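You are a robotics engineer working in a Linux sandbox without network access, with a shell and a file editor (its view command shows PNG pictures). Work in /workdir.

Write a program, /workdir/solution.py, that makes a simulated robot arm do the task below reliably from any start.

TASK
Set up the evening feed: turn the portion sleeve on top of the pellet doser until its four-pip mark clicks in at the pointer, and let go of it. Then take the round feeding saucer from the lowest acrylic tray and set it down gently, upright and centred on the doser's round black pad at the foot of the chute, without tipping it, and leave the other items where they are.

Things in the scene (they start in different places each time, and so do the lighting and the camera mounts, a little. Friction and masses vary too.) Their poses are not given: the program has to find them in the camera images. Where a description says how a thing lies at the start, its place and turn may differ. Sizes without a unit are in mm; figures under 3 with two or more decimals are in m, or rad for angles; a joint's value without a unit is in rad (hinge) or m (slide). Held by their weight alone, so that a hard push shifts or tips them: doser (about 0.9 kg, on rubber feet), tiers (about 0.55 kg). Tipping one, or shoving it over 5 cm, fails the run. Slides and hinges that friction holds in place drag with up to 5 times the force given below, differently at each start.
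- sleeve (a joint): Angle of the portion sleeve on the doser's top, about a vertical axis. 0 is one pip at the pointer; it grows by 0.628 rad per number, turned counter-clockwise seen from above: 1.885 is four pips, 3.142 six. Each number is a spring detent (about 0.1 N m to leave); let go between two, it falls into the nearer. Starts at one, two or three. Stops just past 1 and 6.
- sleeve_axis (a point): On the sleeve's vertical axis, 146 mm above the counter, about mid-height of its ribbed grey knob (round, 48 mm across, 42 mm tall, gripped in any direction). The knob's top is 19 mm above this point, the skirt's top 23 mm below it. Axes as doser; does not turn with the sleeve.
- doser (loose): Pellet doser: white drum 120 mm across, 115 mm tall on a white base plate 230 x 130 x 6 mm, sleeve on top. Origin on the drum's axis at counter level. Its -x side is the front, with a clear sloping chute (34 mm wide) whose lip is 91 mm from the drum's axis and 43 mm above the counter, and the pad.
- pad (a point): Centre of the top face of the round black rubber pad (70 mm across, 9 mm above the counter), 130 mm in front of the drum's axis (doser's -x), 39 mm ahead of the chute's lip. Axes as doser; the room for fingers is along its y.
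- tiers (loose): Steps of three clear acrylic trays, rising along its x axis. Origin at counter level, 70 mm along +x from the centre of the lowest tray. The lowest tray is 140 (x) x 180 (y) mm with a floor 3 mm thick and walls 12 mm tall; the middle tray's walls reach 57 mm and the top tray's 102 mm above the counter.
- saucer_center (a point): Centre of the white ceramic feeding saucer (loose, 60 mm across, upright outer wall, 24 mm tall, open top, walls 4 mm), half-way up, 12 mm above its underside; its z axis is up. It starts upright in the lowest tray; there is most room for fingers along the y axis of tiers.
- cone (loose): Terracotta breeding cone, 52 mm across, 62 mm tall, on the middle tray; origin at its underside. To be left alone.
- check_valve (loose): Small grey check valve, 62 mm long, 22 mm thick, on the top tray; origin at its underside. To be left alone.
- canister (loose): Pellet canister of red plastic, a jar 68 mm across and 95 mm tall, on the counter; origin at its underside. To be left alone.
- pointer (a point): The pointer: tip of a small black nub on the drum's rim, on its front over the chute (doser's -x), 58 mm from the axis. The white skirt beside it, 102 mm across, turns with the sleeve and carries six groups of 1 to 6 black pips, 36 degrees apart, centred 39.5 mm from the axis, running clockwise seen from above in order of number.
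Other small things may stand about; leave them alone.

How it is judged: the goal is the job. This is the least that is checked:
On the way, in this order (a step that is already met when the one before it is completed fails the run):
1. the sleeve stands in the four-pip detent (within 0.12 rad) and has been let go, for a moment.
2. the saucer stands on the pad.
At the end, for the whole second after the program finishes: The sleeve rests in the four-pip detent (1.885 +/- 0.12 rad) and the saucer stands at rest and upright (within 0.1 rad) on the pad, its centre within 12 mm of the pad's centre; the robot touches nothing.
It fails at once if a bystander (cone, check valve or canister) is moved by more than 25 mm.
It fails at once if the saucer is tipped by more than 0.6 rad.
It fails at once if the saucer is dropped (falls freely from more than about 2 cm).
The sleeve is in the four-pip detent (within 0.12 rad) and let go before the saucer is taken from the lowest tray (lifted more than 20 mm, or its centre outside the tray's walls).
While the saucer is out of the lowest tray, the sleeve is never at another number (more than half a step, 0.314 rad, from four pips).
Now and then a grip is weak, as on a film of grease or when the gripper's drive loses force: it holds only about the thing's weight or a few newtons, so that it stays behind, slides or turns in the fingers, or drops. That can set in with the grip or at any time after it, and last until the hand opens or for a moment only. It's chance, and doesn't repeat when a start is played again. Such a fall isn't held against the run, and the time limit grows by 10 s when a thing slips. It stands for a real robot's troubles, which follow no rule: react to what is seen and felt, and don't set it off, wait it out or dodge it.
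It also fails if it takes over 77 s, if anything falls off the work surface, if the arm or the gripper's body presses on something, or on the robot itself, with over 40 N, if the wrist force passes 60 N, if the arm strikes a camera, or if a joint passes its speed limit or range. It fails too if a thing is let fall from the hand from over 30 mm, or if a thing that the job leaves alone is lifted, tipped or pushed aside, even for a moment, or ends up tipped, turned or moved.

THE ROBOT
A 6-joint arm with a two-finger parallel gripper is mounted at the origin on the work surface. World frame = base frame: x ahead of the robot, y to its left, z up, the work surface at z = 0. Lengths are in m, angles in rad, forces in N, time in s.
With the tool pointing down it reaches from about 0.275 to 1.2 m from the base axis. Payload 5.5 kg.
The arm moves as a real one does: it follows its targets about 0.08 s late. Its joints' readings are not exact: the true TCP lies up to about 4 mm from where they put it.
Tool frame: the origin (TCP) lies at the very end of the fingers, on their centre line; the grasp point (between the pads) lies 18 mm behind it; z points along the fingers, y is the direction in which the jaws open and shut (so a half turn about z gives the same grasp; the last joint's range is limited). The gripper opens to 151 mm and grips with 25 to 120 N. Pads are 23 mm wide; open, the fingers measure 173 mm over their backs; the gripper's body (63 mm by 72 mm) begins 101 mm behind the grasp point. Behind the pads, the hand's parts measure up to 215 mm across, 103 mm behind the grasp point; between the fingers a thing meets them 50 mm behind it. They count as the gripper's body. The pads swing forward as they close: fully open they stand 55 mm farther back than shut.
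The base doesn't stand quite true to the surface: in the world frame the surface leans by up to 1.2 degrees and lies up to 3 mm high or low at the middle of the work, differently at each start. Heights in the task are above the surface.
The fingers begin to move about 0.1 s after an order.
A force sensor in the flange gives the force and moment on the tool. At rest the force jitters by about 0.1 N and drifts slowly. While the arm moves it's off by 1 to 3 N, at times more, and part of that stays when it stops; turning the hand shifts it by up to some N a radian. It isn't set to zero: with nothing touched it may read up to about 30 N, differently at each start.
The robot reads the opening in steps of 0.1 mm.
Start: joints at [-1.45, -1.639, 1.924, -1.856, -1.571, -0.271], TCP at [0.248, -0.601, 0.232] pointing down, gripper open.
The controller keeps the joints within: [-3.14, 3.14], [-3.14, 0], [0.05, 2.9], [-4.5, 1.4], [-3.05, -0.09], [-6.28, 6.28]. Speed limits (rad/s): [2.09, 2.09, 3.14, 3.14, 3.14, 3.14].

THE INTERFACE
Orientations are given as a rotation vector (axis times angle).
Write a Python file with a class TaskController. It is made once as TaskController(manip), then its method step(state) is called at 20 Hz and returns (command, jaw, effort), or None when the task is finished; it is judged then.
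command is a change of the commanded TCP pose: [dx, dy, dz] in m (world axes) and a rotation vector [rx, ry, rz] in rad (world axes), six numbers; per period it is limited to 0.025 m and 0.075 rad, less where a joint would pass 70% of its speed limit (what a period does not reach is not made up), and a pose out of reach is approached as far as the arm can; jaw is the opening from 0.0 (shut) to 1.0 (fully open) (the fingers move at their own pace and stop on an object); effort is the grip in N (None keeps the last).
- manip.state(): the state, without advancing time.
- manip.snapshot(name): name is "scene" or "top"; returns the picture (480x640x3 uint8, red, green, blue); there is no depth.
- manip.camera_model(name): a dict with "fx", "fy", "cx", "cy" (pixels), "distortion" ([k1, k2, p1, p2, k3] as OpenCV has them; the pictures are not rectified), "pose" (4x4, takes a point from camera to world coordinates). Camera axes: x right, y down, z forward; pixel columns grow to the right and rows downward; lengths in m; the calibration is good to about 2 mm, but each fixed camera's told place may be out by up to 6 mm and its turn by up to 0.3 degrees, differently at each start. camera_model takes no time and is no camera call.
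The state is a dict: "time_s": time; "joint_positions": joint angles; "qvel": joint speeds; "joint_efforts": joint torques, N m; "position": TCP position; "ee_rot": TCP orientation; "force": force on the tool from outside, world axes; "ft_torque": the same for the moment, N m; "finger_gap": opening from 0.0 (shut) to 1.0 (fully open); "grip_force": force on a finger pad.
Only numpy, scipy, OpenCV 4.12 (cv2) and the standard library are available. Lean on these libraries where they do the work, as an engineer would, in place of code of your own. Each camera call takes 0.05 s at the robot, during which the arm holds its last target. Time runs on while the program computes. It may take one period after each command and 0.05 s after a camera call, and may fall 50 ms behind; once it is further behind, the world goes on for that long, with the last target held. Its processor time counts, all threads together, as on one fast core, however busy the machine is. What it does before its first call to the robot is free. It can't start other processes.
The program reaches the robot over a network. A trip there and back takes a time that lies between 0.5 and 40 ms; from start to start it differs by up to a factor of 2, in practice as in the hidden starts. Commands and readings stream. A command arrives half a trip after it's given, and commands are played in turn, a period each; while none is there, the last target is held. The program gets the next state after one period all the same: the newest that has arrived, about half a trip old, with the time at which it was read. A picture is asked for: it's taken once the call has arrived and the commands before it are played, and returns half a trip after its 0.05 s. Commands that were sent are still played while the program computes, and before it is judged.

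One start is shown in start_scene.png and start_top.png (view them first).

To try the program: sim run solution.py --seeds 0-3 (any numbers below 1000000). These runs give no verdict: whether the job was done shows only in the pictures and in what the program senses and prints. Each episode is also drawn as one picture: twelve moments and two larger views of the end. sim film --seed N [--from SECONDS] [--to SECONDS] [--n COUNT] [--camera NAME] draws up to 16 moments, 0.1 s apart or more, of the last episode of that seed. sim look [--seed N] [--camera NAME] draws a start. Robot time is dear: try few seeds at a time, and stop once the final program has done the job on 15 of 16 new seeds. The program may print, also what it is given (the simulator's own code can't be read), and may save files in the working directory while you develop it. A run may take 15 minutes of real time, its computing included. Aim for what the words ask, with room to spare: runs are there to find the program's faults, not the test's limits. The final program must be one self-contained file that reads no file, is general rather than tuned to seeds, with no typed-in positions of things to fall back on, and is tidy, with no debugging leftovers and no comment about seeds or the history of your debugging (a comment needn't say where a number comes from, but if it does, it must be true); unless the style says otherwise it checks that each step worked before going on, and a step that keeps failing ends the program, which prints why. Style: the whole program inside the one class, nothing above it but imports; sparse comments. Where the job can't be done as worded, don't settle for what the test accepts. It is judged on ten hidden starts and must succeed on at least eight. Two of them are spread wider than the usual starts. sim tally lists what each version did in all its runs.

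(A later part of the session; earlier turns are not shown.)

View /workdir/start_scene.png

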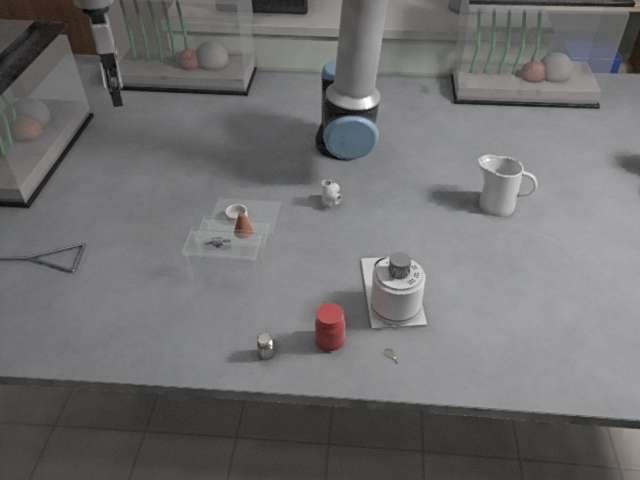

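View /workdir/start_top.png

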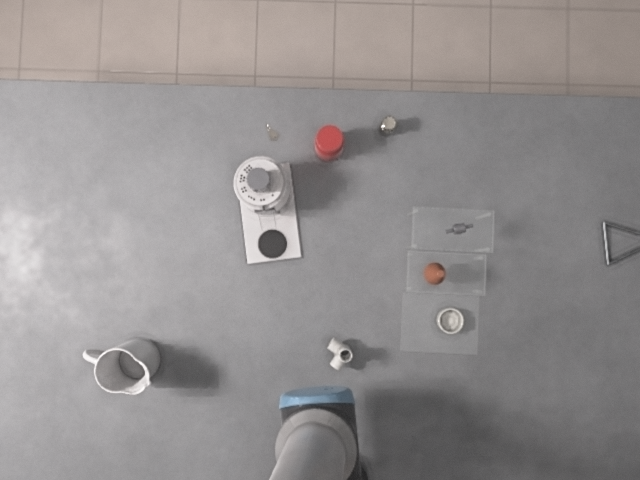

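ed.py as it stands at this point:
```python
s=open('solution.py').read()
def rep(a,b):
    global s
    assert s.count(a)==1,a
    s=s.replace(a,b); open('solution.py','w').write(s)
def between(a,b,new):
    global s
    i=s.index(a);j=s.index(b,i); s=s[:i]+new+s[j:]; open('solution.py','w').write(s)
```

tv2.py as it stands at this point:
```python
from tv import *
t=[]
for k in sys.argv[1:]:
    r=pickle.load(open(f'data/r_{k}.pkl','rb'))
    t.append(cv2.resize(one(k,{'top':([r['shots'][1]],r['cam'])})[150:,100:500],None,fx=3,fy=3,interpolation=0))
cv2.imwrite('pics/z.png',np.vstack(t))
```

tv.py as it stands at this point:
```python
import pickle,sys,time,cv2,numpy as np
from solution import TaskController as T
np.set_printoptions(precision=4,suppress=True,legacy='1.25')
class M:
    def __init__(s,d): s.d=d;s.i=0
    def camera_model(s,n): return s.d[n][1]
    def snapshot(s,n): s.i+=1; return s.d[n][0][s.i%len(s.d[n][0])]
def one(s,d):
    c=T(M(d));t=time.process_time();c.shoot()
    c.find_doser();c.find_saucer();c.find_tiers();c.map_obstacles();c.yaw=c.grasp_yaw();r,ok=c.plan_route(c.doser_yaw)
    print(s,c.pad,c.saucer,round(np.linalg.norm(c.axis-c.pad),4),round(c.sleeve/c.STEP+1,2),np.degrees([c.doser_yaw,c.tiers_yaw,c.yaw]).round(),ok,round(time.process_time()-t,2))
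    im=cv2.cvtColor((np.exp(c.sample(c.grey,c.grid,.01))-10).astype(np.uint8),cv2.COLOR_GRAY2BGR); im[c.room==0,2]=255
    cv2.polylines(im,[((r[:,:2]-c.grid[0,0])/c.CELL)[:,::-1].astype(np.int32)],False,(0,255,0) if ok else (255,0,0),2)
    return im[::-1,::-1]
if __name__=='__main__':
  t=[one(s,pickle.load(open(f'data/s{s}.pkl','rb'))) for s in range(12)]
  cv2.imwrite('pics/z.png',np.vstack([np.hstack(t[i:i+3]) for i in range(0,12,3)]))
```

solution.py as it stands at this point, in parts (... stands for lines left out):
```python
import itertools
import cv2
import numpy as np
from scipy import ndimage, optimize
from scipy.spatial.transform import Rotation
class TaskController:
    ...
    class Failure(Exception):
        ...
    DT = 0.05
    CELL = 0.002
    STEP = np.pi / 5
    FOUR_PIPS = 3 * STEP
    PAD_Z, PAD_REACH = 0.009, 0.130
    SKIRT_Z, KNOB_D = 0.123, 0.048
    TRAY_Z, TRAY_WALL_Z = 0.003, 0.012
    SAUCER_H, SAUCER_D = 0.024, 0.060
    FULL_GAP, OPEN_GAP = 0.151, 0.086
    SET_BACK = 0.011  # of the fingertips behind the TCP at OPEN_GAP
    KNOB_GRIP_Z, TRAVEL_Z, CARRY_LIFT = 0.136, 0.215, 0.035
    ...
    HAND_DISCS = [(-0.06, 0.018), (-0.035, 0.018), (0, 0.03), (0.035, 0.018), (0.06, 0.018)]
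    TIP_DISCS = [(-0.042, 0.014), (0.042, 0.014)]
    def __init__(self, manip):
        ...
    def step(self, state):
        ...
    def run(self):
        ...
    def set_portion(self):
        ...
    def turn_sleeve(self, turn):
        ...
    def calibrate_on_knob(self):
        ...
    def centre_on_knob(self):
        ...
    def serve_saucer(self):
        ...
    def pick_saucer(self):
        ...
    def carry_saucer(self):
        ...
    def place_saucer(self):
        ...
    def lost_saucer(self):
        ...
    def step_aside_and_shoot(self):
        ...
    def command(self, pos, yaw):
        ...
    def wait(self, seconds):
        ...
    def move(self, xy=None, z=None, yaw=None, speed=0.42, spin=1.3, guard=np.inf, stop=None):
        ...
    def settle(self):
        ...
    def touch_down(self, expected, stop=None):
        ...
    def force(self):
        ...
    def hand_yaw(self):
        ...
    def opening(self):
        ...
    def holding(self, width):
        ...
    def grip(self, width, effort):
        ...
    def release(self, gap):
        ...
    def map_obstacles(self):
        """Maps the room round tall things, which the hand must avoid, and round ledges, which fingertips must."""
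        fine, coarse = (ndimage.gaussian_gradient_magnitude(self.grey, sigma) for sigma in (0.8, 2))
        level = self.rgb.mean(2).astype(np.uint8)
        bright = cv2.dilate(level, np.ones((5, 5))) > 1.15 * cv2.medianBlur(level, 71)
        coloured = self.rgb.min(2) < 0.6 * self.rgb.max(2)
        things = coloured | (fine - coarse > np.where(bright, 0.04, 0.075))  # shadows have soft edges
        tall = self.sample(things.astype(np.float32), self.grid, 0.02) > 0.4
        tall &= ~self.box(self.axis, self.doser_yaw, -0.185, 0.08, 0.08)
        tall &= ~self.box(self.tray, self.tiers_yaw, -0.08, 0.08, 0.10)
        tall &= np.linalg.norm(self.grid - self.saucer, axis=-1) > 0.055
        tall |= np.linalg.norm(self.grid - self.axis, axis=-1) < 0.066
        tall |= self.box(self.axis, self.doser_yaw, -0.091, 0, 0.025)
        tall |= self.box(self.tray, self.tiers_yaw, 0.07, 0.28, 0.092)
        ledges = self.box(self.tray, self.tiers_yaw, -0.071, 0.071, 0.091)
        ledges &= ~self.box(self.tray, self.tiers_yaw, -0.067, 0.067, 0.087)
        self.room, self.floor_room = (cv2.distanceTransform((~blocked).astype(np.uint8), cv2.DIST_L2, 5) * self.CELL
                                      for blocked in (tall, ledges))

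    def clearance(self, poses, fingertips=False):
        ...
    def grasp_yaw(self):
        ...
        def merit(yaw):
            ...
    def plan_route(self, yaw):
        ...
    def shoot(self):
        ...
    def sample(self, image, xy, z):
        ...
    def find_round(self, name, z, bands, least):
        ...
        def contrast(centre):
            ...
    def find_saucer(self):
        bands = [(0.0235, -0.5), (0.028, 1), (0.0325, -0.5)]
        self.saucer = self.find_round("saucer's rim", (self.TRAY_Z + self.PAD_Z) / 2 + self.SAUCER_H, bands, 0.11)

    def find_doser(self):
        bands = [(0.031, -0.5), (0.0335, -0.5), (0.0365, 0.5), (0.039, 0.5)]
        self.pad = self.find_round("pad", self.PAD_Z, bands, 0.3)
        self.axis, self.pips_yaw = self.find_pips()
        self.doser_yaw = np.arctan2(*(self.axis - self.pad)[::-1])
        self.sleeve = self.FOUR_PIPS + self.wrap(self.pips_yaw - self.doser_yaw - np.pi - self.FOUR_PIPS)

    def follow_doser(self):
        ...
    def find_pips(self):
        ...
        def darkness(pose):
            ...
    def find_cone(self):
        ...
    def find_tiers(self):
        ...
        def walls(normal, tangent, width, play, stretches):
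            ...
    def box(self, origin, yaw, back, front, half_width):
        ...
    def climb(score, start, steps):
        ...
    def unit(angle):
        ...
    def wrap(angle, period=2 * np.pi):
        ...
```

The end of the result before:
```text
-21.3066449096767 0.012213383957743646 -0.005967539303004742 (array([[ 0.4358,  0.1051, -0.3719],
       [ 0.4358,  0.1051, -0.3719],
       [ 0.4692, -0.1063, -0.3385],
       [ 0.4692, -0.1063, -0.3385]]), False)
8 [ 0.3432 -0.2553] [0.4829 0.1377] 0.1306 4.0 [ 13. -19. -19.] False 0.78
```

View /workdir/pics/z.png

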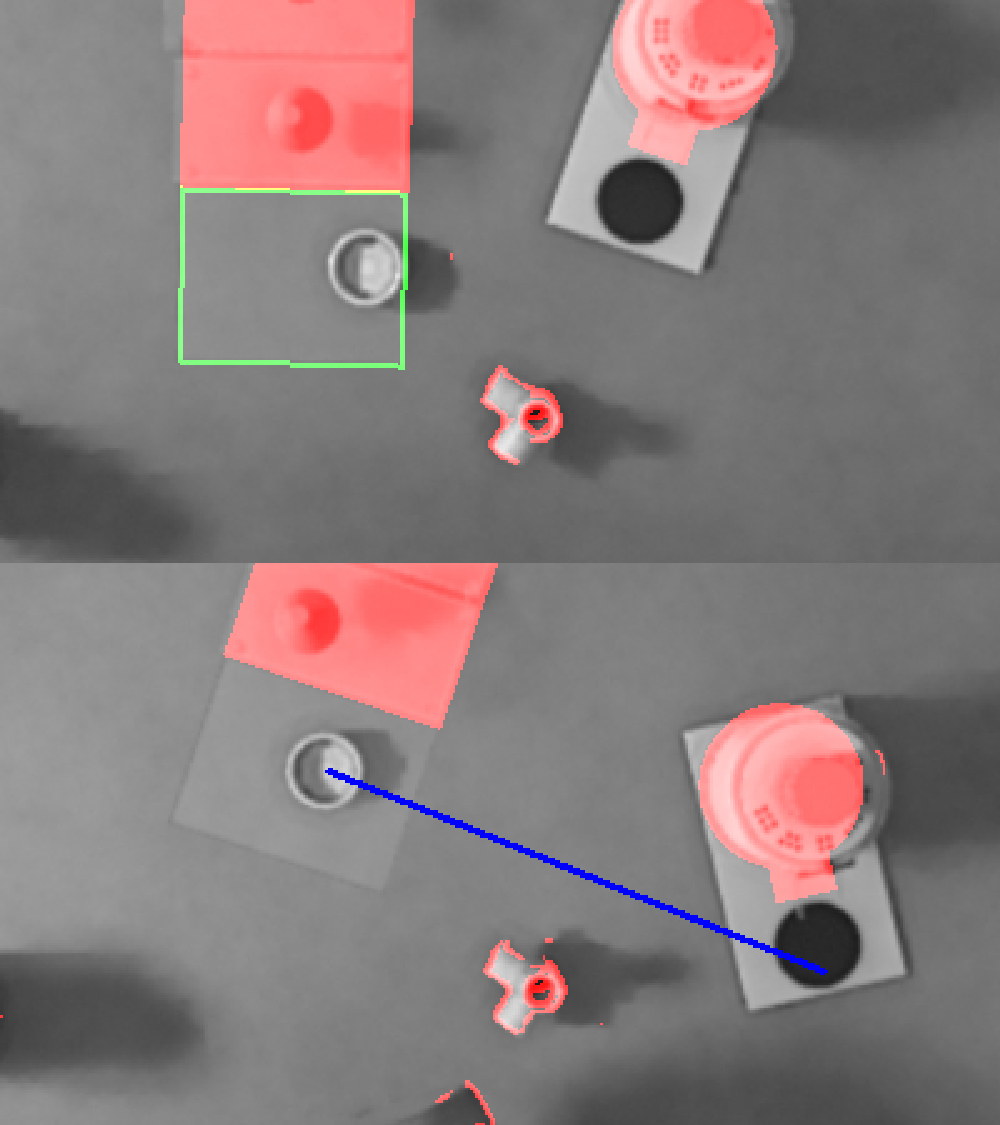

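```bash
cd /workdir; python3 - <<'E'
from ed import *
rep('''        tall |= np.linalg.norm(self.grid - self.axis''','''        _, labels, stats, _ = cv2.connectedComponentsWithStats(tall.astype(np.uint8))
        tall &= stats[labels, cv2.CC_STAT_AREA] > 6
        tall |= np.linalg.norm(self.grid - self.axis''')
rep("bands, 0.11)","bands, 0.13)")
rep("bands, 0.3)","bands, 0.25)")
E
python3 tv2.py 4985; cat solution.py wrap.txt inj.txt > dev_faults.py; sim run dev_faults.py --seeds 2,9; sim tally | tail -2; cat solution.py
```

```text
4985 [ 0.3432 -0.2553] [0.4829 0.1377] 0.1306 4.0 [ 13. -19. -19.] True 0.62
seed 2: ran (50.86 s, 0.62 s of it while the program computed)
  peaks (forces smoothed over 0.04 s; joint_speed as a share of its limit): {'wrist_N': 13.82, 'joint_speed': 0.5}
  printed:
    key 67079
    t 0.0 pad [ 0.4876 -0.1127] axis [ 0.61  -0.156] yaw -0.340 sleeve 1.276 off [0. 0.]
    t 15.1 pad [ 0.4881 -0.113 ] axis [ 0.6103 -0.156 ] yaw -0.338 sleeve 1.909 off [-7.8 -2.5]
    The grip is weak.
    inject wall 26.3
    The saucer slipped from the fingers.
    The saucer is 223 mm from the pad's centre.
    Done: sleeve at 1.909 rad, saucer 2.5 mm from the pad's centre.
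    miss [-0.4 -2.5] axis [ 0.6103 -0.156 ]
seed 9: ran (58.4 s, 0.64 s of it while the program computed)
  peaks (forces smoothed over 0.04 s; joint_speed as a share of its limit): {'wrist_N': 13.31, 'joint_speed': 0.51}
  printed:
    key 72243
    t 0.0 pad [0.4731 0.298 ] axis [0.6012 0.327 ] yaw 0.223 sleeve 1.251 off [0. 0.]
    t 15.9 pad [0.474  0.2979] axis [0.6021 0.3274] yaw 0.226 sleeve 1.263 off [-7.5 -3.2]
    The sleeve stands at 1.26 rad, not at four pips.
    t 23.1 pad [0.474 0.298] axis [0.602  0.3273] yaw 0.225 sleeve 1.887 off [-7.5 -3.2]
    The saucer is 10 mm from the pad's centre.
    Done: sleeve at 1.887 rad, saucer 0.7 mm from the pad's centre.
    miss [-0.5  0.5] axis [0.6021 0.3275]
seed 2 drawn, picture: /workdir/pics/film_29_2.png
seed 9 drawn, picture: /workdir/pics/film_29_9.png
2 run
version 7, dev_faults.py: 2 runs, on seeds 2,9; peak wrist force 14 N, highest fall 18 mm, largest shift of a thing to be left alone 0 mm
The program as it stands hasn't run.
import itertools

import cv2
import numpy as np
from scipy import ndimage, optimize
from scipy.spatial.transform import Rotation


class TaskController:
    """Sets the doser's sleeve to four pips, then moves the saucer from the lowest tray to the pad."""

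    class Failure(Exception):
        pass

    DT = 0.05
    CELL = 0.002
    STEP = np.pi / 5
    FOUR_PIPS = 3 * STEP
    PAD_Z, PAD_REACH = 0.009, 0.130
    SKIRT_Z, KNOB_D = 0.123, 0.048
    TRAY_Z, TRAY_WALL_Z = 0.003, 0.012
    SAUCER_H, SAUCER_D = 0.024, 0.060
    FULL_GAP, OPEN_GAP = 0.151, 0.086
    SET_BACK = 0.011  # of the fingertips behind the TCP at OPEN_GAP
    KNOB_GRIP_Z, TRAVEL_Z, CARRY_LIFT = 0.136, 0.215, 0.035
    # Outlines seen from above, as (place along the jaws' axis, radius).
    HAND_DISCS = [(-0.06, 0.018), (-0.035, 0.018), (0, 0.03), (0.035, 0.018), (0.06, 0.018)]
    TIP_DISCS = [(-0.042, 0.014), (0.042, 0.014)]

    def __init__(self, manip):
        self.manip = manip
        self.grid = np.moveaxis(np.mgrid[0.2:0.95:self.CELL, -0.6:0.6:self.CELL], 0, -1)
        groups = [{0: 1}, {0: 2}, {0: 3}, {-0.5: 2, 0.5: 2}, {-0.5: 2, 0.5: 3}, {-0.5: 3, 0.5: 3}]
        self.pips = np.array([complex(0.0395 + 0.0068 * row, 0.0068 * (i - (n - 1) / 2)) * np.exp(-1j * k * self.STEP)
                              for k, rows in enumerate(groups) for row, n in rows.items() for i in range(n)])
        self.cam = manip.camera_model("top")
        self.gap, self.effort = self.OPEN_GAP, 25
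        self.offset = np.zeros(2)  # from where the camera puts a thing to where the arm finds it
        self.bias = 0j  # the part of the force reading that turns with the hand
        self.calibrated = False
        self.tray_floor = None
        self.script = self.run()

    def step(self, state):
        self.state = state
        try:
            return next(self.script, None)
        except self.Failure as failure:
            print(f"Stopped: {failure}")
            return None

    # ---- the job ----

    def run(self):
        self.pos, self.yaw = np.array(self.state["position"]), self.hand_yaw()
        self.shoot()
        self.find_doser()
        self.find_saucer()
        self.find_tiers()
        yield from self.set_portion()
        yield from self.serve_saucer()

    def set_portion(self):
        for _ in range(4):
            yield from self.turn_sleeve(self.FOUR_PIPS - self.sleeve)
            yield from self.step_aside_and_shoot()
            self.find_doser()
            if abs(self.sleeve - self.FOUR_PIPS) < 0.07:
                return
            print(f"The sleeve stands at {self.sleeve:.2f} rad, not at four pips.")
        raise self.Failure("the sleeve could not be set to four pips")

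    def turn_sleeve(self, turn):
        yaw = self.doser_yaw - turn / 2
        yield from self.move(self.axis + self.offset, self.TRAVEL_Z, yaw if self.calibrated else yaw - np.pi / 2)
        yield from self.settle()
        if not (yield from self.move(z=self.KNOB_GRIP_Z, speed=0.1, guard=8)):
            print("The fingers met something on the way down to the knob.")
        elif not (self.calibrated or (yield from self.calibrate_on_knob())):
            print("The fingers did not find the knob.")
        elif not (yield from self.grip(self.KNOB_D, 40)):
            print("The grip on the knob failed.")
        else:
            yield from self.move(yaw=yaw + turn, spin=0.9, guard=20)
            yield from self.wait(0.3)

    def calibrate_on_knob(self):
        """Feels for the knob along two axes, which gives the camera's offset and the force bias."""
        at_rest = []
        for yaw in (self.yaw, self.yaw + np.pi / 2):
            yield from self.release(self.OPEN_GAP)
            yield from self.move(yaw=yaw)
            yield from self.wait(0.35)
            at_rest.append(complex(*self.state["force"][:2]))
            if not (yield from self.centre_on_knob()):
                return False
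        self.bias = (at_rest[1] - at_rest[0]) / (np.exp(1j * self.yaw) * (1 + 1j))
        self.offset = self.pos[:2] - self.axis
        self.calibrated = True
        return True

    def centre_on_knob(self):
        """Closes slowly until one finger touches, then shifts so that gripping won't shove the doser."""
        side = self.unit(self.yaw + np.pi / 2)
        loads = [self.state["force"][:2] @ side]
        while self.gap > self.KNOB_D - 0.010:
            self.gap -= 0.0008
            yield from self.wait(self.DT)
            loads.append(self.state["force"][:2] @ side)
            push = loads[-1] - np.median(loads[-12:])
            if abs(push) > 1.5 or self.state["grip_force"] > 0.45:
                slack = self.opening() + 0.001 - self.KNOB_D
                self.gap = self.opening() + 0.004
                yield from self.move(self.pos[:2] + np.sign(push) * slack / 2 * side, speed=0.04)
                return True
        return False

    def serve_saucer(self):
        self.find_saucer()
        for _ in range(5):
            if (yield from self.pick_saucer()) and (yield from self.carry_saucer()):
                yield from self.place_saucer()
            yield from self.step_aside_and_shoot()
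            self.follow_doser()
            self.find_saucer()
            miss = np.linalg.norm(self.saucer - self.pad)
            if miss < 0.006:
                print(f"Done: sleeve at {self.sleeve:.3f} rad, saucer {miss * 1000:.1f} mm from the pad's centre.")
                return
            print(f"The saucer is {miss * 1000:.0f} mm from the pad's centre.")
        raise self.Failure("the saucer could not be set on the pad")

    def pick_saucer(self):
        self.map_obstacles()
        yield from self.move(self.saucer + self.offset, self.TRAVEL_Z, self.grasp_yaw())
        yield from self.settle()
        if not (yield from self.move(z=0.016, speed=0.25, guard=10)):
            print("The hand met something on the way down to the saucer.")
            return False
        floor = yield from self.touch_down(self.TRAY_Z - self.SET_BACK)
        if floor is None:
            print("The fingers felt no floor beside the saucer.")
            return False
        if self.tray_floor is None:
            self.tray_floor = floor
        elif self.clearance(np.array([[*self.saucer, self.yaw]]), fingertips=True) < 0:
            floor = max(floor, self.tray_floor + self.TRAY_WALL_Z - self.TRAY_Z)  # or the wall would be pinched
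        yield from self.move(z=floor + self.SET_BACK, speed=0.06)
        if not (yield from self.grip(self.SAUCER_D, 30)):
            print("The grip on the saucer failed.")
            return False
        return True

    def carry_saucer(self):
        self.grip_z = self.pos[2]
        if np.linalg.norm(self.saucer - self.pad) < 0.025:
            legs = [dict(z=self.grip_z + 0.005, speed=0.03)]  # stays under the chute's lip
        else:
            route, clear = self.plan_route(self.yaw + self.wrap(self.doser_yaw - self.yaw, np.pi))
            low = self.grip_z + self.CARRY_LIFT
            legs = [dict(z=low if clear else self.TRAVEL_Z, speed=0.12)]
            legs += [dict(xy=point[:2] + self.offset, yaw=point[2], speed=0.22) for point in route[1:]]
            legs.append(dict(z=low, speed=0.15))
        legs.append(dict(xy=self.pad + self.offset, speed=0.06))
        for leg in legs:
            guard = 25 if leg is legs[0] else 10  # lifting releases the grip's downward preload
            if (yield from self.move(**leg, guard=guard, stop=self.lost_saucer)):
                continue
            if self.lost_saucer():
                print("The saucer slipped from the fingers.")
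            else:
                print("The saucer met something; setting it down.")
                yield from self.place_saucer()
            return False
        return True

    def place_saucer(self):
        floor = yield from self.touch_down(self.grip_z + self.PAD_Z - self.TRAY_Z, self.lost_saucer)
        if self.lost_saucer():
            print("The saucer slipped while being set down.")
        elif floor is None:
            raise self.Failure("nothing was felt under the saucer")

    def lost_saucer(self):
        return not self.holding(self.SAUCER_D)

    def step_aside_and_shoot(self):
        yield from self.release(self.OPEN_GAP)
        yield from self.move(z=self.TRAVEL_Z, speed=0.35)
        below_camera = np.asarray(self.cam["pose"])[:2, 3]
        yield from self.move(below_camera + [-0.13, np.copysign(0.55, self.pos[1])], self.TRAVEL_Z + 0.08)
        yield from self.settle()
        self.shoot()

    # ---- motion ----

    def command(self, pos, yaw):
        change = np.r_[pos - self.pos, 0, 0, yaw - self.yaw]
        self.pos, self.yaw = pos, yaw
        return change, self.gap / self.FULL_GAP, self.effort

    def wait(self, seconds):
        for _ in range(round(seconds / self.DT)):
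            yield self.command(self.pos, self.yaw)

    def move(self, xy=None, z=None, yaw=None, speed=0.42, spin=1.3, guard=np.inf, stop=None):
        """Straight move with eased ends; False if a force over guard, or stop(), cut it short."""
        start, start_yaw, rest = self.pos, self.yaw, self.force()
        shift = np.r_[start[:2] if xy is None else xy, start[2] if z is None else z] - start
        turn = 0 if yaw is None else yaw - start_yaw
        ticks = int(np.ceil(max(np.linalg.norm(shift) / speed, abs(turn) / spin) / self.DT - 1e-6))
        if ticks:
            pace = np.convolve(np.ones(ticks), np.hanning(min(ticks + 4, 10))[1:-1])
            for share in np.cumsum(pace) / pace.sum():
                yield self.command(start + share * shift, start_yaw + share * turn)
                if stop and stop():
                    return False
                if np.linalg.norm(self.force() - rest) > guard:
                    for pos in np.linspace(self.pos, self.state["position"], 3)[1:]:
                        yield self.command(pos, self.yaw)
                    return False
        return True

    def settle(self):
        """Lets the arm come to rest and makes up any travel that the joint limits cut off."""
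        goal = self.pos
        for _ in range(3):
            yield from self.wait(0.25)
            if np.linalg.norm(self.state["position"] - goal) < 0.002:
                return
            yield from self.wait(0.25)
            self.pos = np.array(self.state["position"])
            yield from self.move(goal[:2], goal[2], speed=0.2)
        raise self.Failure("the arm cannot reach its target")

    def touch_down(self, expected, stop=None):
        """Creeps down to a contact, slowest near the expected height, and returns its height or None."""
        yield from self.wait(0.2)
        loads = [self.state["force"][2]]
        while self.pos[2] > expected - 0.028 and not (stop and stop()):
            speed = 0.011 if self.pos[2] > expected + 0.010 else 0.0045
            yield self.command(self.pos - [0, 0, speed * self.DT], self.yaw)
            loads.append(self.state["force"][2])
            if loads[-1] - np.median(loads[-20:]) > 2.2:
                height = self.state["position"][2]
                yield self.command(np.r_[self.pos[:2], height + 0.0002], self.yaw)
                return height
        return None

    def force(self):
        bias = self.bias * np.exp(1j * self.hand_yaw())
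        return self.state["force"] - np.array([bias.real, bias.imag, 0])

    def hand_yaw(self):
        x, y, _ = Rotation.from_rotvec(self.state["ee_rot"]).apply([1, 0, 0])
        return np.arctan2(y, x)

    def opening(self):
        return self.state["finger_gap"] * self.FULL_GAP

    def holding(self, width):
        return -0.005 < self.opening() - width < 0.006

    def grip(self, width, effort):
        """Closes on a thing of the given width, and takes hold afresh if the grip feels weak."""
        for _ in range(3):
            self.gap, self.effort = width - 0.012, effort
            yield from self.wait(0.6)
            if not self.holding(width):
                return False
            if self.state["grip_force"] > effort / 2:
                return True
            print("The grip is weak.")
            yield from self.release(width + 0.022)
        return False

    def release(self, gap):
        self.gap = gap
        for _ in range(40):
            if self.opening() > gap - 0.004:
                return
            yield from self.wait(self.DT)
        raise self.Failure("the gripper does not open")

    # ---- planning ----

    def map_obstacles(self):
        """Maps the room round tall things, which the hand must avoid, and round ledges, which fingertips must."""
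        fine, coarse = (ndimage.gaussian_gradient_magnitude(self.grey, sigma) for sigma in (0.8, 2))
        level = self.rgb.mean(2).astype(np.uint8)
        bright = cv2.dilate(level, np.ones((5, 5))) > 1.15 * cv2.medianBlur(level, 71)
        coloured = self.rgb.min(2) < 0.6 * self.rgb.max(2)
        things = coloured | (fine - coarse > np.where(bright, 0.04, 0.075))  # shadows have soft edges
        tall = self.sample(things.astype(np.float32), self.grid, 0.02) > 0.4
        tall &= ~self.box(self.axis, self.doser_yaw, -0.185, 0.08, 0.08)
        tall &= ~self.box(self.tray, self.tiers_yaw, -0.08, 0.08, 0.10)
        tall &= np.linalg.norm(self.grid - self.saucer, axis=-1) > 0.055
        _, labels, stats, _ = cv2.connectedComponentsWithStats(tall.astype(np.uint8))
        tall &= stats[labels, cv2.CC_STAT_AREA] > 6
        tall |= np.linalg.norm(self.grid - self.axis, axis=-1) < 0.066
        tall |= self.box(self.axis, self.doser_yaw, -0.091, 0, 0.025)
        tall |= self.box(self.tray, self.tiers_yaw, 0.07, 0.28, 0.092)
        ledges = self.box(self.tray, self.tiers_yaw, -0.071, 0.071, 0.091)
        ledges &= ~self.box(self.tray, self.tiers_yaw, -0.067, 0.067, 0.087)
        self.room, self.floor_room = (cv2.distanceTransform((~blocked).astype(np.uint8), cv2.DIST_L2, 5) * self.CELL
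                                      for blocked in (tall, ledges))

    def clearance(self, poses, fingertips=False):
        """Least room round the hand, or round its open fingertips, over rows of x, y, yaw."""
        room, discs = (self.floor_room, self.TIP_DISCS) if fingertips else (self.room, self.HAND_DISCS)
        along, radii = np.array(discs).T
        centres = poses[:, :2] + along[:, None, None] * self.unit(poses[:, 2] + np.pi / 2)
        cells = (centres - self.grid[0, 0]) / self.CELL
        return (ndimage.map_coordinates(room, cells.T, order=1, mode="nearest") - radii).min()

    def grasp_yaw(self):
        by_tray = np.linalg.norm(self.saucer - self.tray) < np.linalg.norm(self.saucer - self.pad)
        usual = self.wrap(self.tiers_yaw if by_tray else self.doser_yaw, np.pi)

        def merit(yaw):
            pose = np.array([[*self.saucer, yaw]])
            return min(self.clearance(pose), 0.005), min(self.clearance(pose, fingertips=True), 0), -abs(yaw - usual)

        return max(usual + np.radians(np.arange(-90, 90, 10)), key=merit)

    def plan_route(self, yaw):
        """Shortest way at carrying height to just in front of the pad, and whether there is one."""
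        routes = []
        gate = self.pad - 0.02 * self.unit(self.doser_yaw)
        detours = [[end - back * self.unit(facing) + side * self.unit(facing + np.pi / 2)
                    for back in (0, -0.03, 0.03, -0.06, 0.08) for side in (0, -0.06, 0.06, -0.12, 0.12, -0.18, 0.18)]
                   for end, facing in ((self.saucer, self.tiers_yaw), (gate, self.doser_yaw))]
        for first, second in itertools.product(*detours):
            points = np.array([self.saucer, first, second, gate])
            length = np.r_[0, np.cumsum(np.linalg.norm(np.diff(points, axis=0), axis=1))]
            routes.append((length[-1], np.c_[points, np.interp(length, length[[0, -1]], [self.yaw, yaw])]))
        direct = routes[0][1]
        needed = min(0.013, self.clearance(direct[:1]) - 0.002, self.clearance(direct[-1:]) - 0.002)
        for _, route in sorted(routes, key=lambda r: r[0]):
            poses = np.linspace(route[:-1], route[1:], 60).reshape(-1, 3)
            if self.clearance(poses) >= needed and np.linalg.norm(poses[:, :2], axis=1).min() > 0.3:
                return route, True
        return direct, False

    # ---- vision ----

    def shoot(self):
        self.rgb = np.mean([self.manip.snapshot("top") for _ in range(3)], 0, dtype=np.float32)
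        self.grey = np.log(self.rgb.mean(2) + 10)

    def sample(self, image, xy, z):
        """Image values at the world points xy, taken to lie at height z."""
        cam, pose = self.cam, np.asarray(self.cam["pose"])
        p = (xy - pose[:2, 3]) @ pose[:2, :3] + (z - pose[2, 3]) * pose[2, :3]
        x, y = p[..., 0] / p[..., 2], p[..., 1] / p[..., 2]
        k1, k2, p1, p2, k3 = cam["distortion"]
        r2 = x * x + y * y
        gain = 1 + r2 * (k1 + r2 * (k2 + r2 * k3))
        u = cam["fx"] * (x * gain + 2 * p1 * x * y + p2 * (r2 + 2 * x * x)) + cam["cx"]
        v = cam["fy"] * (y * gain + 2 * p2 * x * y + p1 * (r2 + 2 * y * y)) + cam["cy"]
        return ndimage.map_coordinates(image, [v, u], order=1, mode="nearest")

    def find_round(self, name, z, bands, least):
        """Centre of the thing at height z whose rings best fit the (radius, brightness weight) bands."""
        radii, weights = np.array(bands).T
        r = np.hypot(*np.mgrid[-22:23, -22:23]) * self.CELL
        rings = np.exp(-((r - radii[:, None, None]) / 0.0015) ** 2)
        kernel = np.tensordot(weights / rings.sum((1, 2)), rings, 1)
        score = cv2.filter2D(self.sample(self.grey, self.grid, z), -1, kernel)
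        rays = radii[:, None, None] * self.unit(np.linspace(0, 2 * np.pi, 60, endpoint=False))

        def contrast(centre):
            return weights @ self.sample(self.grey, centre + rays, z)

        fits = []
        for _ in range(6):
            col, row = cv2.minMaxLoc(score)[3]
            cv2.circle(score, (col, row), 8, -1, -1)
            centre = self.climb(lambda c: np.tanh(contrast(c)).mean(), self.grid[row, col], [0.001, 0.001])
            fits.append((np.percentile(contrast(centre), 20), centre))
        strength, centre = max(fits, key=lambda fit: fit[0])
        if strength < least:
            raise self.Failure(f"the {name} is not to be seen")
        return centre

    def find_saucer(self):
        bands = [(0.0235, -0.5), (0.028, 1), (0.0325, -0.5)]
        self.saucer = self.find_round("saucer's rim", (self.TRAY_Z + self.PAD_Z) / 2 + self.SAUCER_H, bands, 0.13)

    def find_doser(self):
        bands = [(0.031, -0.5), (0.0335, -0.5), (0.0365, 0.5), (0.039, 0.5)]
        self.pad = self.find_round("pad", self.PAD_Z, bands, 0.25)
        self.axis, self.pips_yaw = self.find_pips()
        self.doser_yaw = np.arctan2(*(self.axis - self.pad)[::-1])
        self.sleeve = self.FOUR_PIPS + self.wrap(self.pips_yaw - self.doser_yaw - np.pi - self.FOUR_PIPS)

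    def follow_doser(self):
        """The saucer may hide the pad, so the pips tell whether the doser and its sleeve have stayed put."""
        axis, pips_yaw = self.find_pips()
        if abs(self.wrap(pips_yaw - self.pips_yaw)) > 0.04:
            raise self.Failure("the doser or its sleeve has turned since the portion was set")
        self.pad = self.pad + axis - self.axis
        self.axis = axis

    def find_pips(self):
        """The sleeve's axis and the direction of its single pip."""
        xx, yy, xy = (ndimage.gaussian_filter(self.grey, 0.8, order=o, truncate=5) for o in ((0, 2), (2, 0), (1, 1)))
        spots = cv2.GaussianBlur(np.clip((xx + yy) / 2 - np.hypot((xx - yy) / 2, xy), 0, 0.1), (0, 0), 0.7)
        cell, n = 0.0015, 128
        local = np.moveaxis(np.mgrid[-n:n, -n:n], 0, -1).reshape(-1, 2) * cell
        flat = np.sqrt(self.sample(spots, self.pad + local, self.SKIRT_Z))
        axes = np.flatnonzero(abs(np.linalg.norm(local, axis=1) - self.PAD_REACH) < 0.009)
        turns = np.arange(0, 2 * np.pi, 0.04)
        patterns = np.round(np.exp(1j * turns)[:, None] * self.pips / cell)
        score = np.array([flat[axes + cells[:, None]].mean(0)
                          for cells in (2 * n * patterns.real + patterns.imag).astype(int)])
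        if score.max() < 0.1:
            raise self.Failure("the sleeve's pips are not to be seen")
        i, j = np.unravel_index(score.argmax(), score.shape)

        def darkness(pose):
            pips = self.pips * np.exp(1j * pose[2])
            return self.sample(spots, pose[:2] + np.c_[pips.real, pips.imag], self.SKIRT_Z).mean()

        pose = self.climb(darkness, np.r_[self.pad + local[axes[j]], turns[i]], [0.001, 0.001, 0.02])
        return pose[:2], pose[2]

    def find_cone(self):
        r, g, b = np.moveaxis(self.rgb, 2, 0)
        terracotta = self.sample(((r > 1.3 * g) & (g - b > 0.14 * (r - b))).astype(np.float32), self.grid, 0.06)
        share = cv2.GaussianBlur(terracotta, (0, 0), 8) * (np.linalg.norm(self.grid - self.saucer, axis=-1) < 0.2)
        if share.max() < 0.2:
            raise self.Failure("the cone on the tiers is not to be seen")
        return self.grid[np.unravel_index(share.argmax(), share.shape)]

    def find_tiers(self):
        """Fits the trays' faint outlines, which lead from the saucer roughly towards the cone."""
        yaws = np.arctan2(*(self.find_cone() - self.saucer)[::-1]) + np.radians(np.arange(-46, 47))
        ahead, left = self.unit(yaws), self.unit(yaws + np.pi / 2)

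        def walls(normal, tangent, width, play, stretches):
            n = round(width / self.CELL)
            span = np.arange(-width / 2 - play, width / 2 + play, self.CELL)
            line = self.saucer + span[:, None, None] * normal[:, None, None]
            strips = np.dstack([self.sample(self.grey, line + np.arange(a, b, 0.005)[:, None] * tangent[:, None, None], z)
                                for a, b, z in stretches])
            edge = np.clip(ndimage.gaussian_filter1d(strips, 1, axis=1, order=1), -0.012, 0.012).mean(2)
            pair = edge[:, :-n] - edge[:, n:]
            return pair.max(1), span[pair.argmax(1)] + width / 2

        ends, dx = walls(ahead, left, 0.14, 0.036, [(-0.05, 0.05, 0.008)])
        sides, dy = walls(left, ahead, 0.18, 0.056, [(-0.05, 0.05, 0.008), (0.085, 0.155, 0.053), (0.185, 0.255, 0.098)])
        i = np.argmax(ends + 2 * sides)
        self.tray, self.tiers_yaw = self.saucer + dx[i] * ahead[i] + dy[i] * left[i], yaws[i]

    # ---- geometry ----

    def box(self, origin, yaw, back, front, half_width):
        x, y = ((self.grid - origin) @ self.unit(a) for a in (yaw, yaw + np.pi / 2))
        return (x > back) & (x < front) & (abs(y) < half_width)

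    @staticmethod
    def climb(score, start, steps):
        options = dict(initial_simplex=np.vstack([start, start + np.diag(steps)]), xatol=1e-4, fatol=1, maxfev=120)
        return optimize.minimize(lambda p: -score(p), start, method="Nelder-Mead", options=options).x

    @staticmethod
    def unit(angle):
        return np.stack([np.cos(angle), np.sin(angle)], -1)

    @staticmethod
    def wrap(angle, period=2 * np.pi):
        return (angle + period / 2) % period - period / 2
```

```bash
cd /workdir; python3 - <<'E'
import pickle,glob,numpy as np,itertools
from tv import M
s=open('solution.py').read().replace("        if strength < least:","        self.st=strength\n        if strength < least:").replace("        if score.max() < 0.1:","        self.ps=score.max()\n        if score.max() < 0.1:");exec(s)
for f in glob.glob('data/r_*'):
    r=pickle.load(open(f,'rb'));L=r['log'];o=[]
    for k,g in itertools.groupby(range(len(L)),key=lambda i:L[i][4].endswith('touch_down')):
        if k:
            g=list(g);z=[L[i][0]['force'][2] for i in range(g[0],g[-1]+4)]
            d=[z[i]-np.median(z[max(0,i-19):i+1]) for i in range(len(z))]
            o.append((L[g[0]][4][-17:-11],round(max(d[:-5]),1),np.round(d[-4:-1],1).tolist(),round(L[g[-1]][0]['position'][2]*1e3)))
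    c=TaskController(M({'top':([r['shots'][-1]],r['cam'])}));c.shoot();c.find_saucer();c.pad=c.saucer;c.find_pips()
    print(f[7:12],round(c.st,2),round(c.ps,2),o)
E
```

```text
88542 0.31 0.18 [('saucer', 0.7, [10.2, 12.8, 2.4], -13), ('saucer', 0.7, [5.7, 13.7, 5.3], 9)]
72243 0.3 0.18 [('saucer', 0.9, [7.3, 9.3, 2.6], -9), ('saucer', 0.7, [6.5, 12.6, 5.6], 5), ('saucer', 0.6, [3.3, 5.7, 2.6], -7), ('saucer', 0.5, [9.5, 16.0, 6.7], 5)]
76913 0.39 0.18 [('saucer', 1.1, [0.0, 24.7, 33.7], -6), ('saucer', 1.0, [0.3, 6.8, 41.9], 6)]
27789 0.38 0.19 [('saucer', 0.8, [8.3, 12.4, 3.0], -11), ('saucer', 0.9, [10.6, 16.9, 7.2], 5)]
67079 0.35 0.18 [('saucer', 0.8, [4.3, 11.3, 0.6], -11), ('saucer', 0.7, [13.9, 14.6, 1.2], -11), ('saucer', 1.2, [4.2, 6.1, 2.8], 13)]
89781 0.29 0.18 [('saucer', 0.6, [2.7, 9.3, 0.8], -16), ('saucer', 0.8, [5.4, 10.5, 3.8], 4)]
57697 0.35 0.19 [('saucer', 0.5, [7.9, 13.2, 2.3], -8), ('saucer', 0.6, [9.6, 16.6, 2.4], -10), ('saucer', 0.8, [4.4, 10.5, 1.9], 11)]
48271 0.27 0.18 [('saucer', 1.1, [6.5, 13.1, 1.2], -14), ('saucer', 0.6, [6.2, 12.8, 1.6], -14), ('saucer', 1.4, [13.8, 19.7, 5.7], 10)]
92404 0.52 0.18 [('saucer', 0.5, [2.6, 7.6, 0.1], -10), ('saucer', 1.2, [7.0, 12.2, 3.4], 5)]
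68021 0.3 0.18 [('saucer', 0.8, [3.8, 12.6, 1.5], -17), ('saucer', 0.3, [2.7, 8.6, 1.2], 5)]
7578. 0.18 0.17 [('saucer', 0.8, [6.5, 7.9, 0.6], -12), ('saucer', 0.6, [3.2, 7.9, 1.3], 8)]
1724. 0.34 0.18 [('saucer', 0.7, [6.6, 13.3, 3.6], -14), ('saucer', 0.8, [6.1, 11.9, 6.0], -3), ('saucer', 0.7, [11.6, 19.1, 6.8], 12)]
4985. 0.35 0.18 [('saucer', 1.1, [7.5, 10.8, 0.7], -11), ('saucer', 0.6, [4.3, 9.6, 3.5], 8)]
```

```bash
cd /workdir; python3 - <<'E'
from ed import *
rep("np.median(loads[-20:]) > 2.2","np.median(loads[-20:]) > 3")
rep('''            strips = np.dstack([self.sample(self.grey, line + np.arange(a, b, 0.005)[:, None] * tangent[:, None, None], z)
''','''            along = tangent[:, None, None]
            strips = np.dstack([self.sample(self.grey, line + np.arange(a, b, 0.005)[:, None] * along, z)
''')
between("        ends, dx =","        i = np.argmax(ends",'''        trays = [(-0.05, 0.05, 0.008), (0.085, 0.155, 0.053), (0.185, 0.255, 0.098)]  # from, to, height
        ends, dx = walls(ahead, left, 0.14, 0.036, trays[:1])
        sides, dy = walls(left, ahead, 0.18, 0.056, trays)
''')
E
awk 'length>120' solution.py; python3 tv.py | wc -l; sim run solution.py --seeds 1000-1007
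```

```text
12
seed 1000: ran (42.68 s, 0.28 s of it while the program computed)
  peaks (forces smoothed over 0.04 s; joint_speed as a share of its limit): {'wrist_N': 12.61, 'joint_speed': 0.52}
  printed:
    The grip is weak.
    Done: sleeve at 1.869 rad, saucer 2.8 mm from the pad's centre.
seed 1001: ran (38.82 s, 0.29 s of it while the program computed)
  peaks (forces smoothed over 0.04 s; joint_speed as a share of its limit): {'wrist_N': 9.05, 'joint_speed': 0.48}
  printed:
    Done: sleeve at 1.897 rad, saucer 1.3 mm from the pad's centre.
seed 1002: ran (38.03 s, 0.28 s of it while the program computed)
  peaks (forces smoothed over 0.04 s; joint_speed as a share of its limit): {'wrist_N': 13.86, 'joint_speed': 0.49}
  printed:
    Done: sleeve at 1.881 rad, saucer 1.7 mm from the pad's centre.
seed 1003: ran (37.03 s, 0.4 s of it while the program computed)
  peaks (forces smoothed over 0.04 s; joint_speed as a share of its limit): {'wrist_N': 13.91, 'joint_speed': 0.49}
  printed:
    Done: sleeve at 1.898 rad, saucer 1.4 mm from the pad's centre.
seed 1004: ran (38.23 s, 0.5 s of it while the program computed)
  peaks (forces smoothed over 0.04 s; joint_speed as a share of its limit): {'wrist_N': 13.72, 'joint_speed': 0.43}
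  printed:
    Done: sleeve at 1.900 rad, saucer 0.9 mm from the pad's centre.
seed 1005: ran (38.7 s, 0.33 s of it while the program computed)
  peaks (forces smoothed over 0.04 s; joint_speed as a share of its limit): {'wrist_N': 12.9, 'joint_speed': 0.47}
  printed:
    Done: sleeve at 1.902 rad, saucer 1.9 mm from the pad's centre.
seed 1006: ran (38.66 s, 0.51 s of it while the program computed)
  peaks (forces smoothed over 0.04 s; joint_speed as a share of its limit): {'wrist_N': 9.46, 'joint_speed': 0.49}
  printed:
    Done: sleeve at 1.891 rad, saucer 2.2 mm from the pad's centre.
seed 1007: ran (40.23 s, 0.42 s of it while the program computed)
  peaks (forces smoothed over 0.04 s; joint_speed as a share of its limit): {'wrist_N': 10.34, 'joint_speed': 0.53}
  printed:
    Done: sleeve at 1.859 rad, saucer 3.1 mm from the pad's centre.
seed 1000 drawn, picture: /workdir/pics/film_37_1000.png
seed 1001 drawn, picture: /workdir/pics/film_37_1001.png
seed 1002 drawn, picture: /workdir/pics/film_37_1002.png
seed 1003 drawn, picture: /workdir/pics/film_37_1003.png
seed 1004 drawn, picture: /workdir/pics/film_37_1004.png
seed 1005 drawn, picture: /workdir/pics/film_37_1005.png
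seed 1006 drawn, picture: /workdir/pics/film_37_1006.png
seed 1007 drawn, picture: /workdir/pics/film_37_1007.png
8 run
```

```bash
cd /workdir; sim run solution.py --seeds 1008-1015 | grep -v drawn; sim tally | tail -3; python3 - <<'E'
import cv2,glob,numpy as np
t=[cv2.resize(cv2.imread(glob.glob(f'pics/film_*_{s}.png')[0])[770:1040,100:480],None,fx=1.35,fy=1.35,interpolation=2) for s in range(1000,1016)]
cv2.imwrite('pics/z.png',np.vstack([np.hstack(t[i:i+4]) for i in range(0,16,4)]))
E
```

View /workdir/pics/z.png

```text
seed 1008: ran (36.57 s, 0.24 s of it while the program computed)
  peaks (forces smoothed over 0.04 s; joint_speed as a share of its limit): {'wrist_N': 12.52, 'joint_speed': 0.48}
  printed:
    Done: sleeve at 1.888 rad, saucer 3.4 mm from the pad's centre.
seed 1009: ran (38.24 s, 0.3 s of it while the program computed)
  peaks (forces smoothed over 0.04 s; joint_speed as a share of its limit): {'wrist_N': 10.32, 'joint_speed': 0.51}
  printed:
    Done: sleeve at 1.890 rad, saucer 2.7 mm from the pad's centre.
seed 1010: ran (38.48 s, 0.5 s of it while the program computed)
  peaks (forces smoothed over 0.04 s; joint_speed as a share of its limit): {'wrist_N': 10.94, 'joint_speed': 0.47}
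  printed:
    Done: sleeve at 1.883 rad, saucer 1.0 mm from the pad's centre.
seed 1011: ran (37.71 s, 0.25 s of it while the program computed)
  peaks (forces smoothed over 0.04 s; joint_speed as a share of its limit): {'wrist_N': 9.45, 'joint_speed': 0.53}
  printed:
    Done: sleeve at 1.890 rad, saucer 0.5 mm from the pad's centre.
seed 1012: ran (35.75 s, 0.4 s of it while the program computed)
  peaks (forces smoothed over 0.04 s; joint_speed as a share of its limit): {'wrist_N': 11.27, 'joint_speed': 0.48}
  printed:
    Done: sleeve at 1.875 rad, saucer 0.8 mm from the pad's centre.
seed 1013: ran (37.03 s, 0.36 s of it while the program computed)
  peaks (forces smoothed over 0.04 s; joint_speed as a share of its limit): {'wrist_N': 13.4, 'joint_speed': 0.44}
  printed:
    Done: sleeve at 1.895 rad, saucer 0.5 mm from the pad's centre.
seed 1014: ran (39.03 s, 0.4 s of it while the program computed)
  peaks (forces smoothed over 0.04 s; joint_speed as a share of its limit): {'wrist_N': 10.29, 'joint_speed': 0.49}
  printed:
    Done: sleeve at 1.877 rad, saucer 1.3 mm from the pad's centre.
seed 1015: ran (38.28 s, 0.37 s of it while the program computed)
  peaks (forces smoothed over 0.04 s; joint_speed as a share of its limit): {'wrist_N': 10.61, 'joint_speed': 0.5}
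  printed:
    Done: sleeve at 1.897 rad, saucer 2.1 mm from the pad's centre.
8 run
version 6, dev_faults.py: 4 runs, on seeds 2,4-5,9; peak wrist force 17 N, highest fall 25 mm, largest shift of a thing to be left alone 8 mm
version 7, dev_faults.py: 2 runs, on seeds 2,9; peak wrist force 14 N, highest fall 18 mm, largest shift of a thing to be left alone 0 mm
version 8, solution.py as it stands: 16 runs, on seeds 1000-1015; peak wrist force 14 N, highest fall 0 mm, largest shift of a thing to be left alone 0 mm
```

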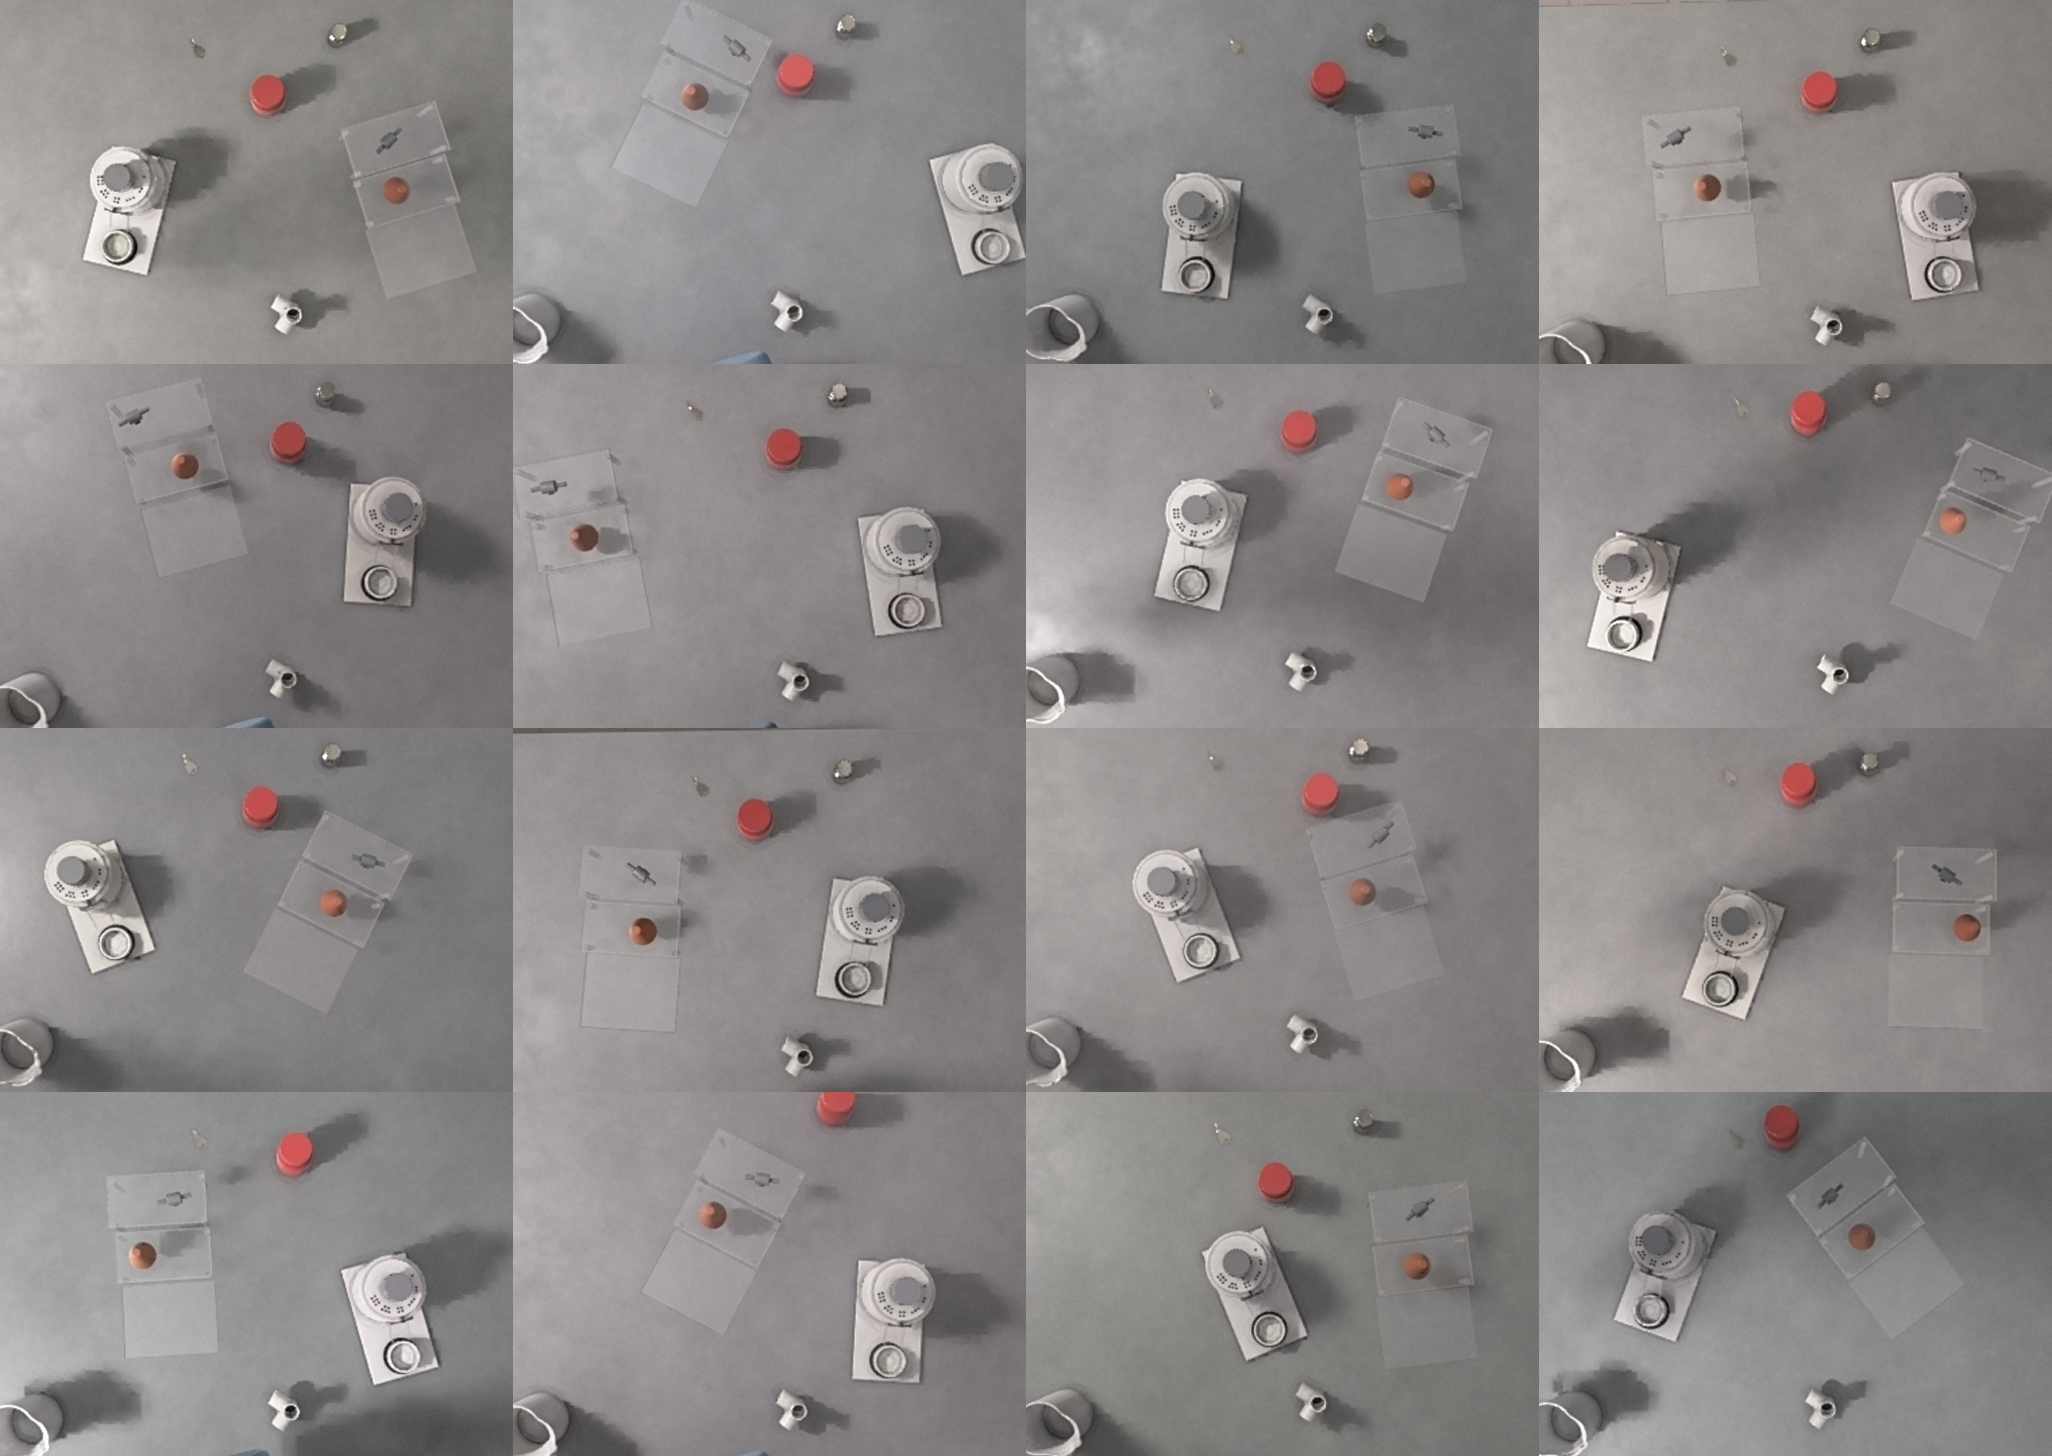

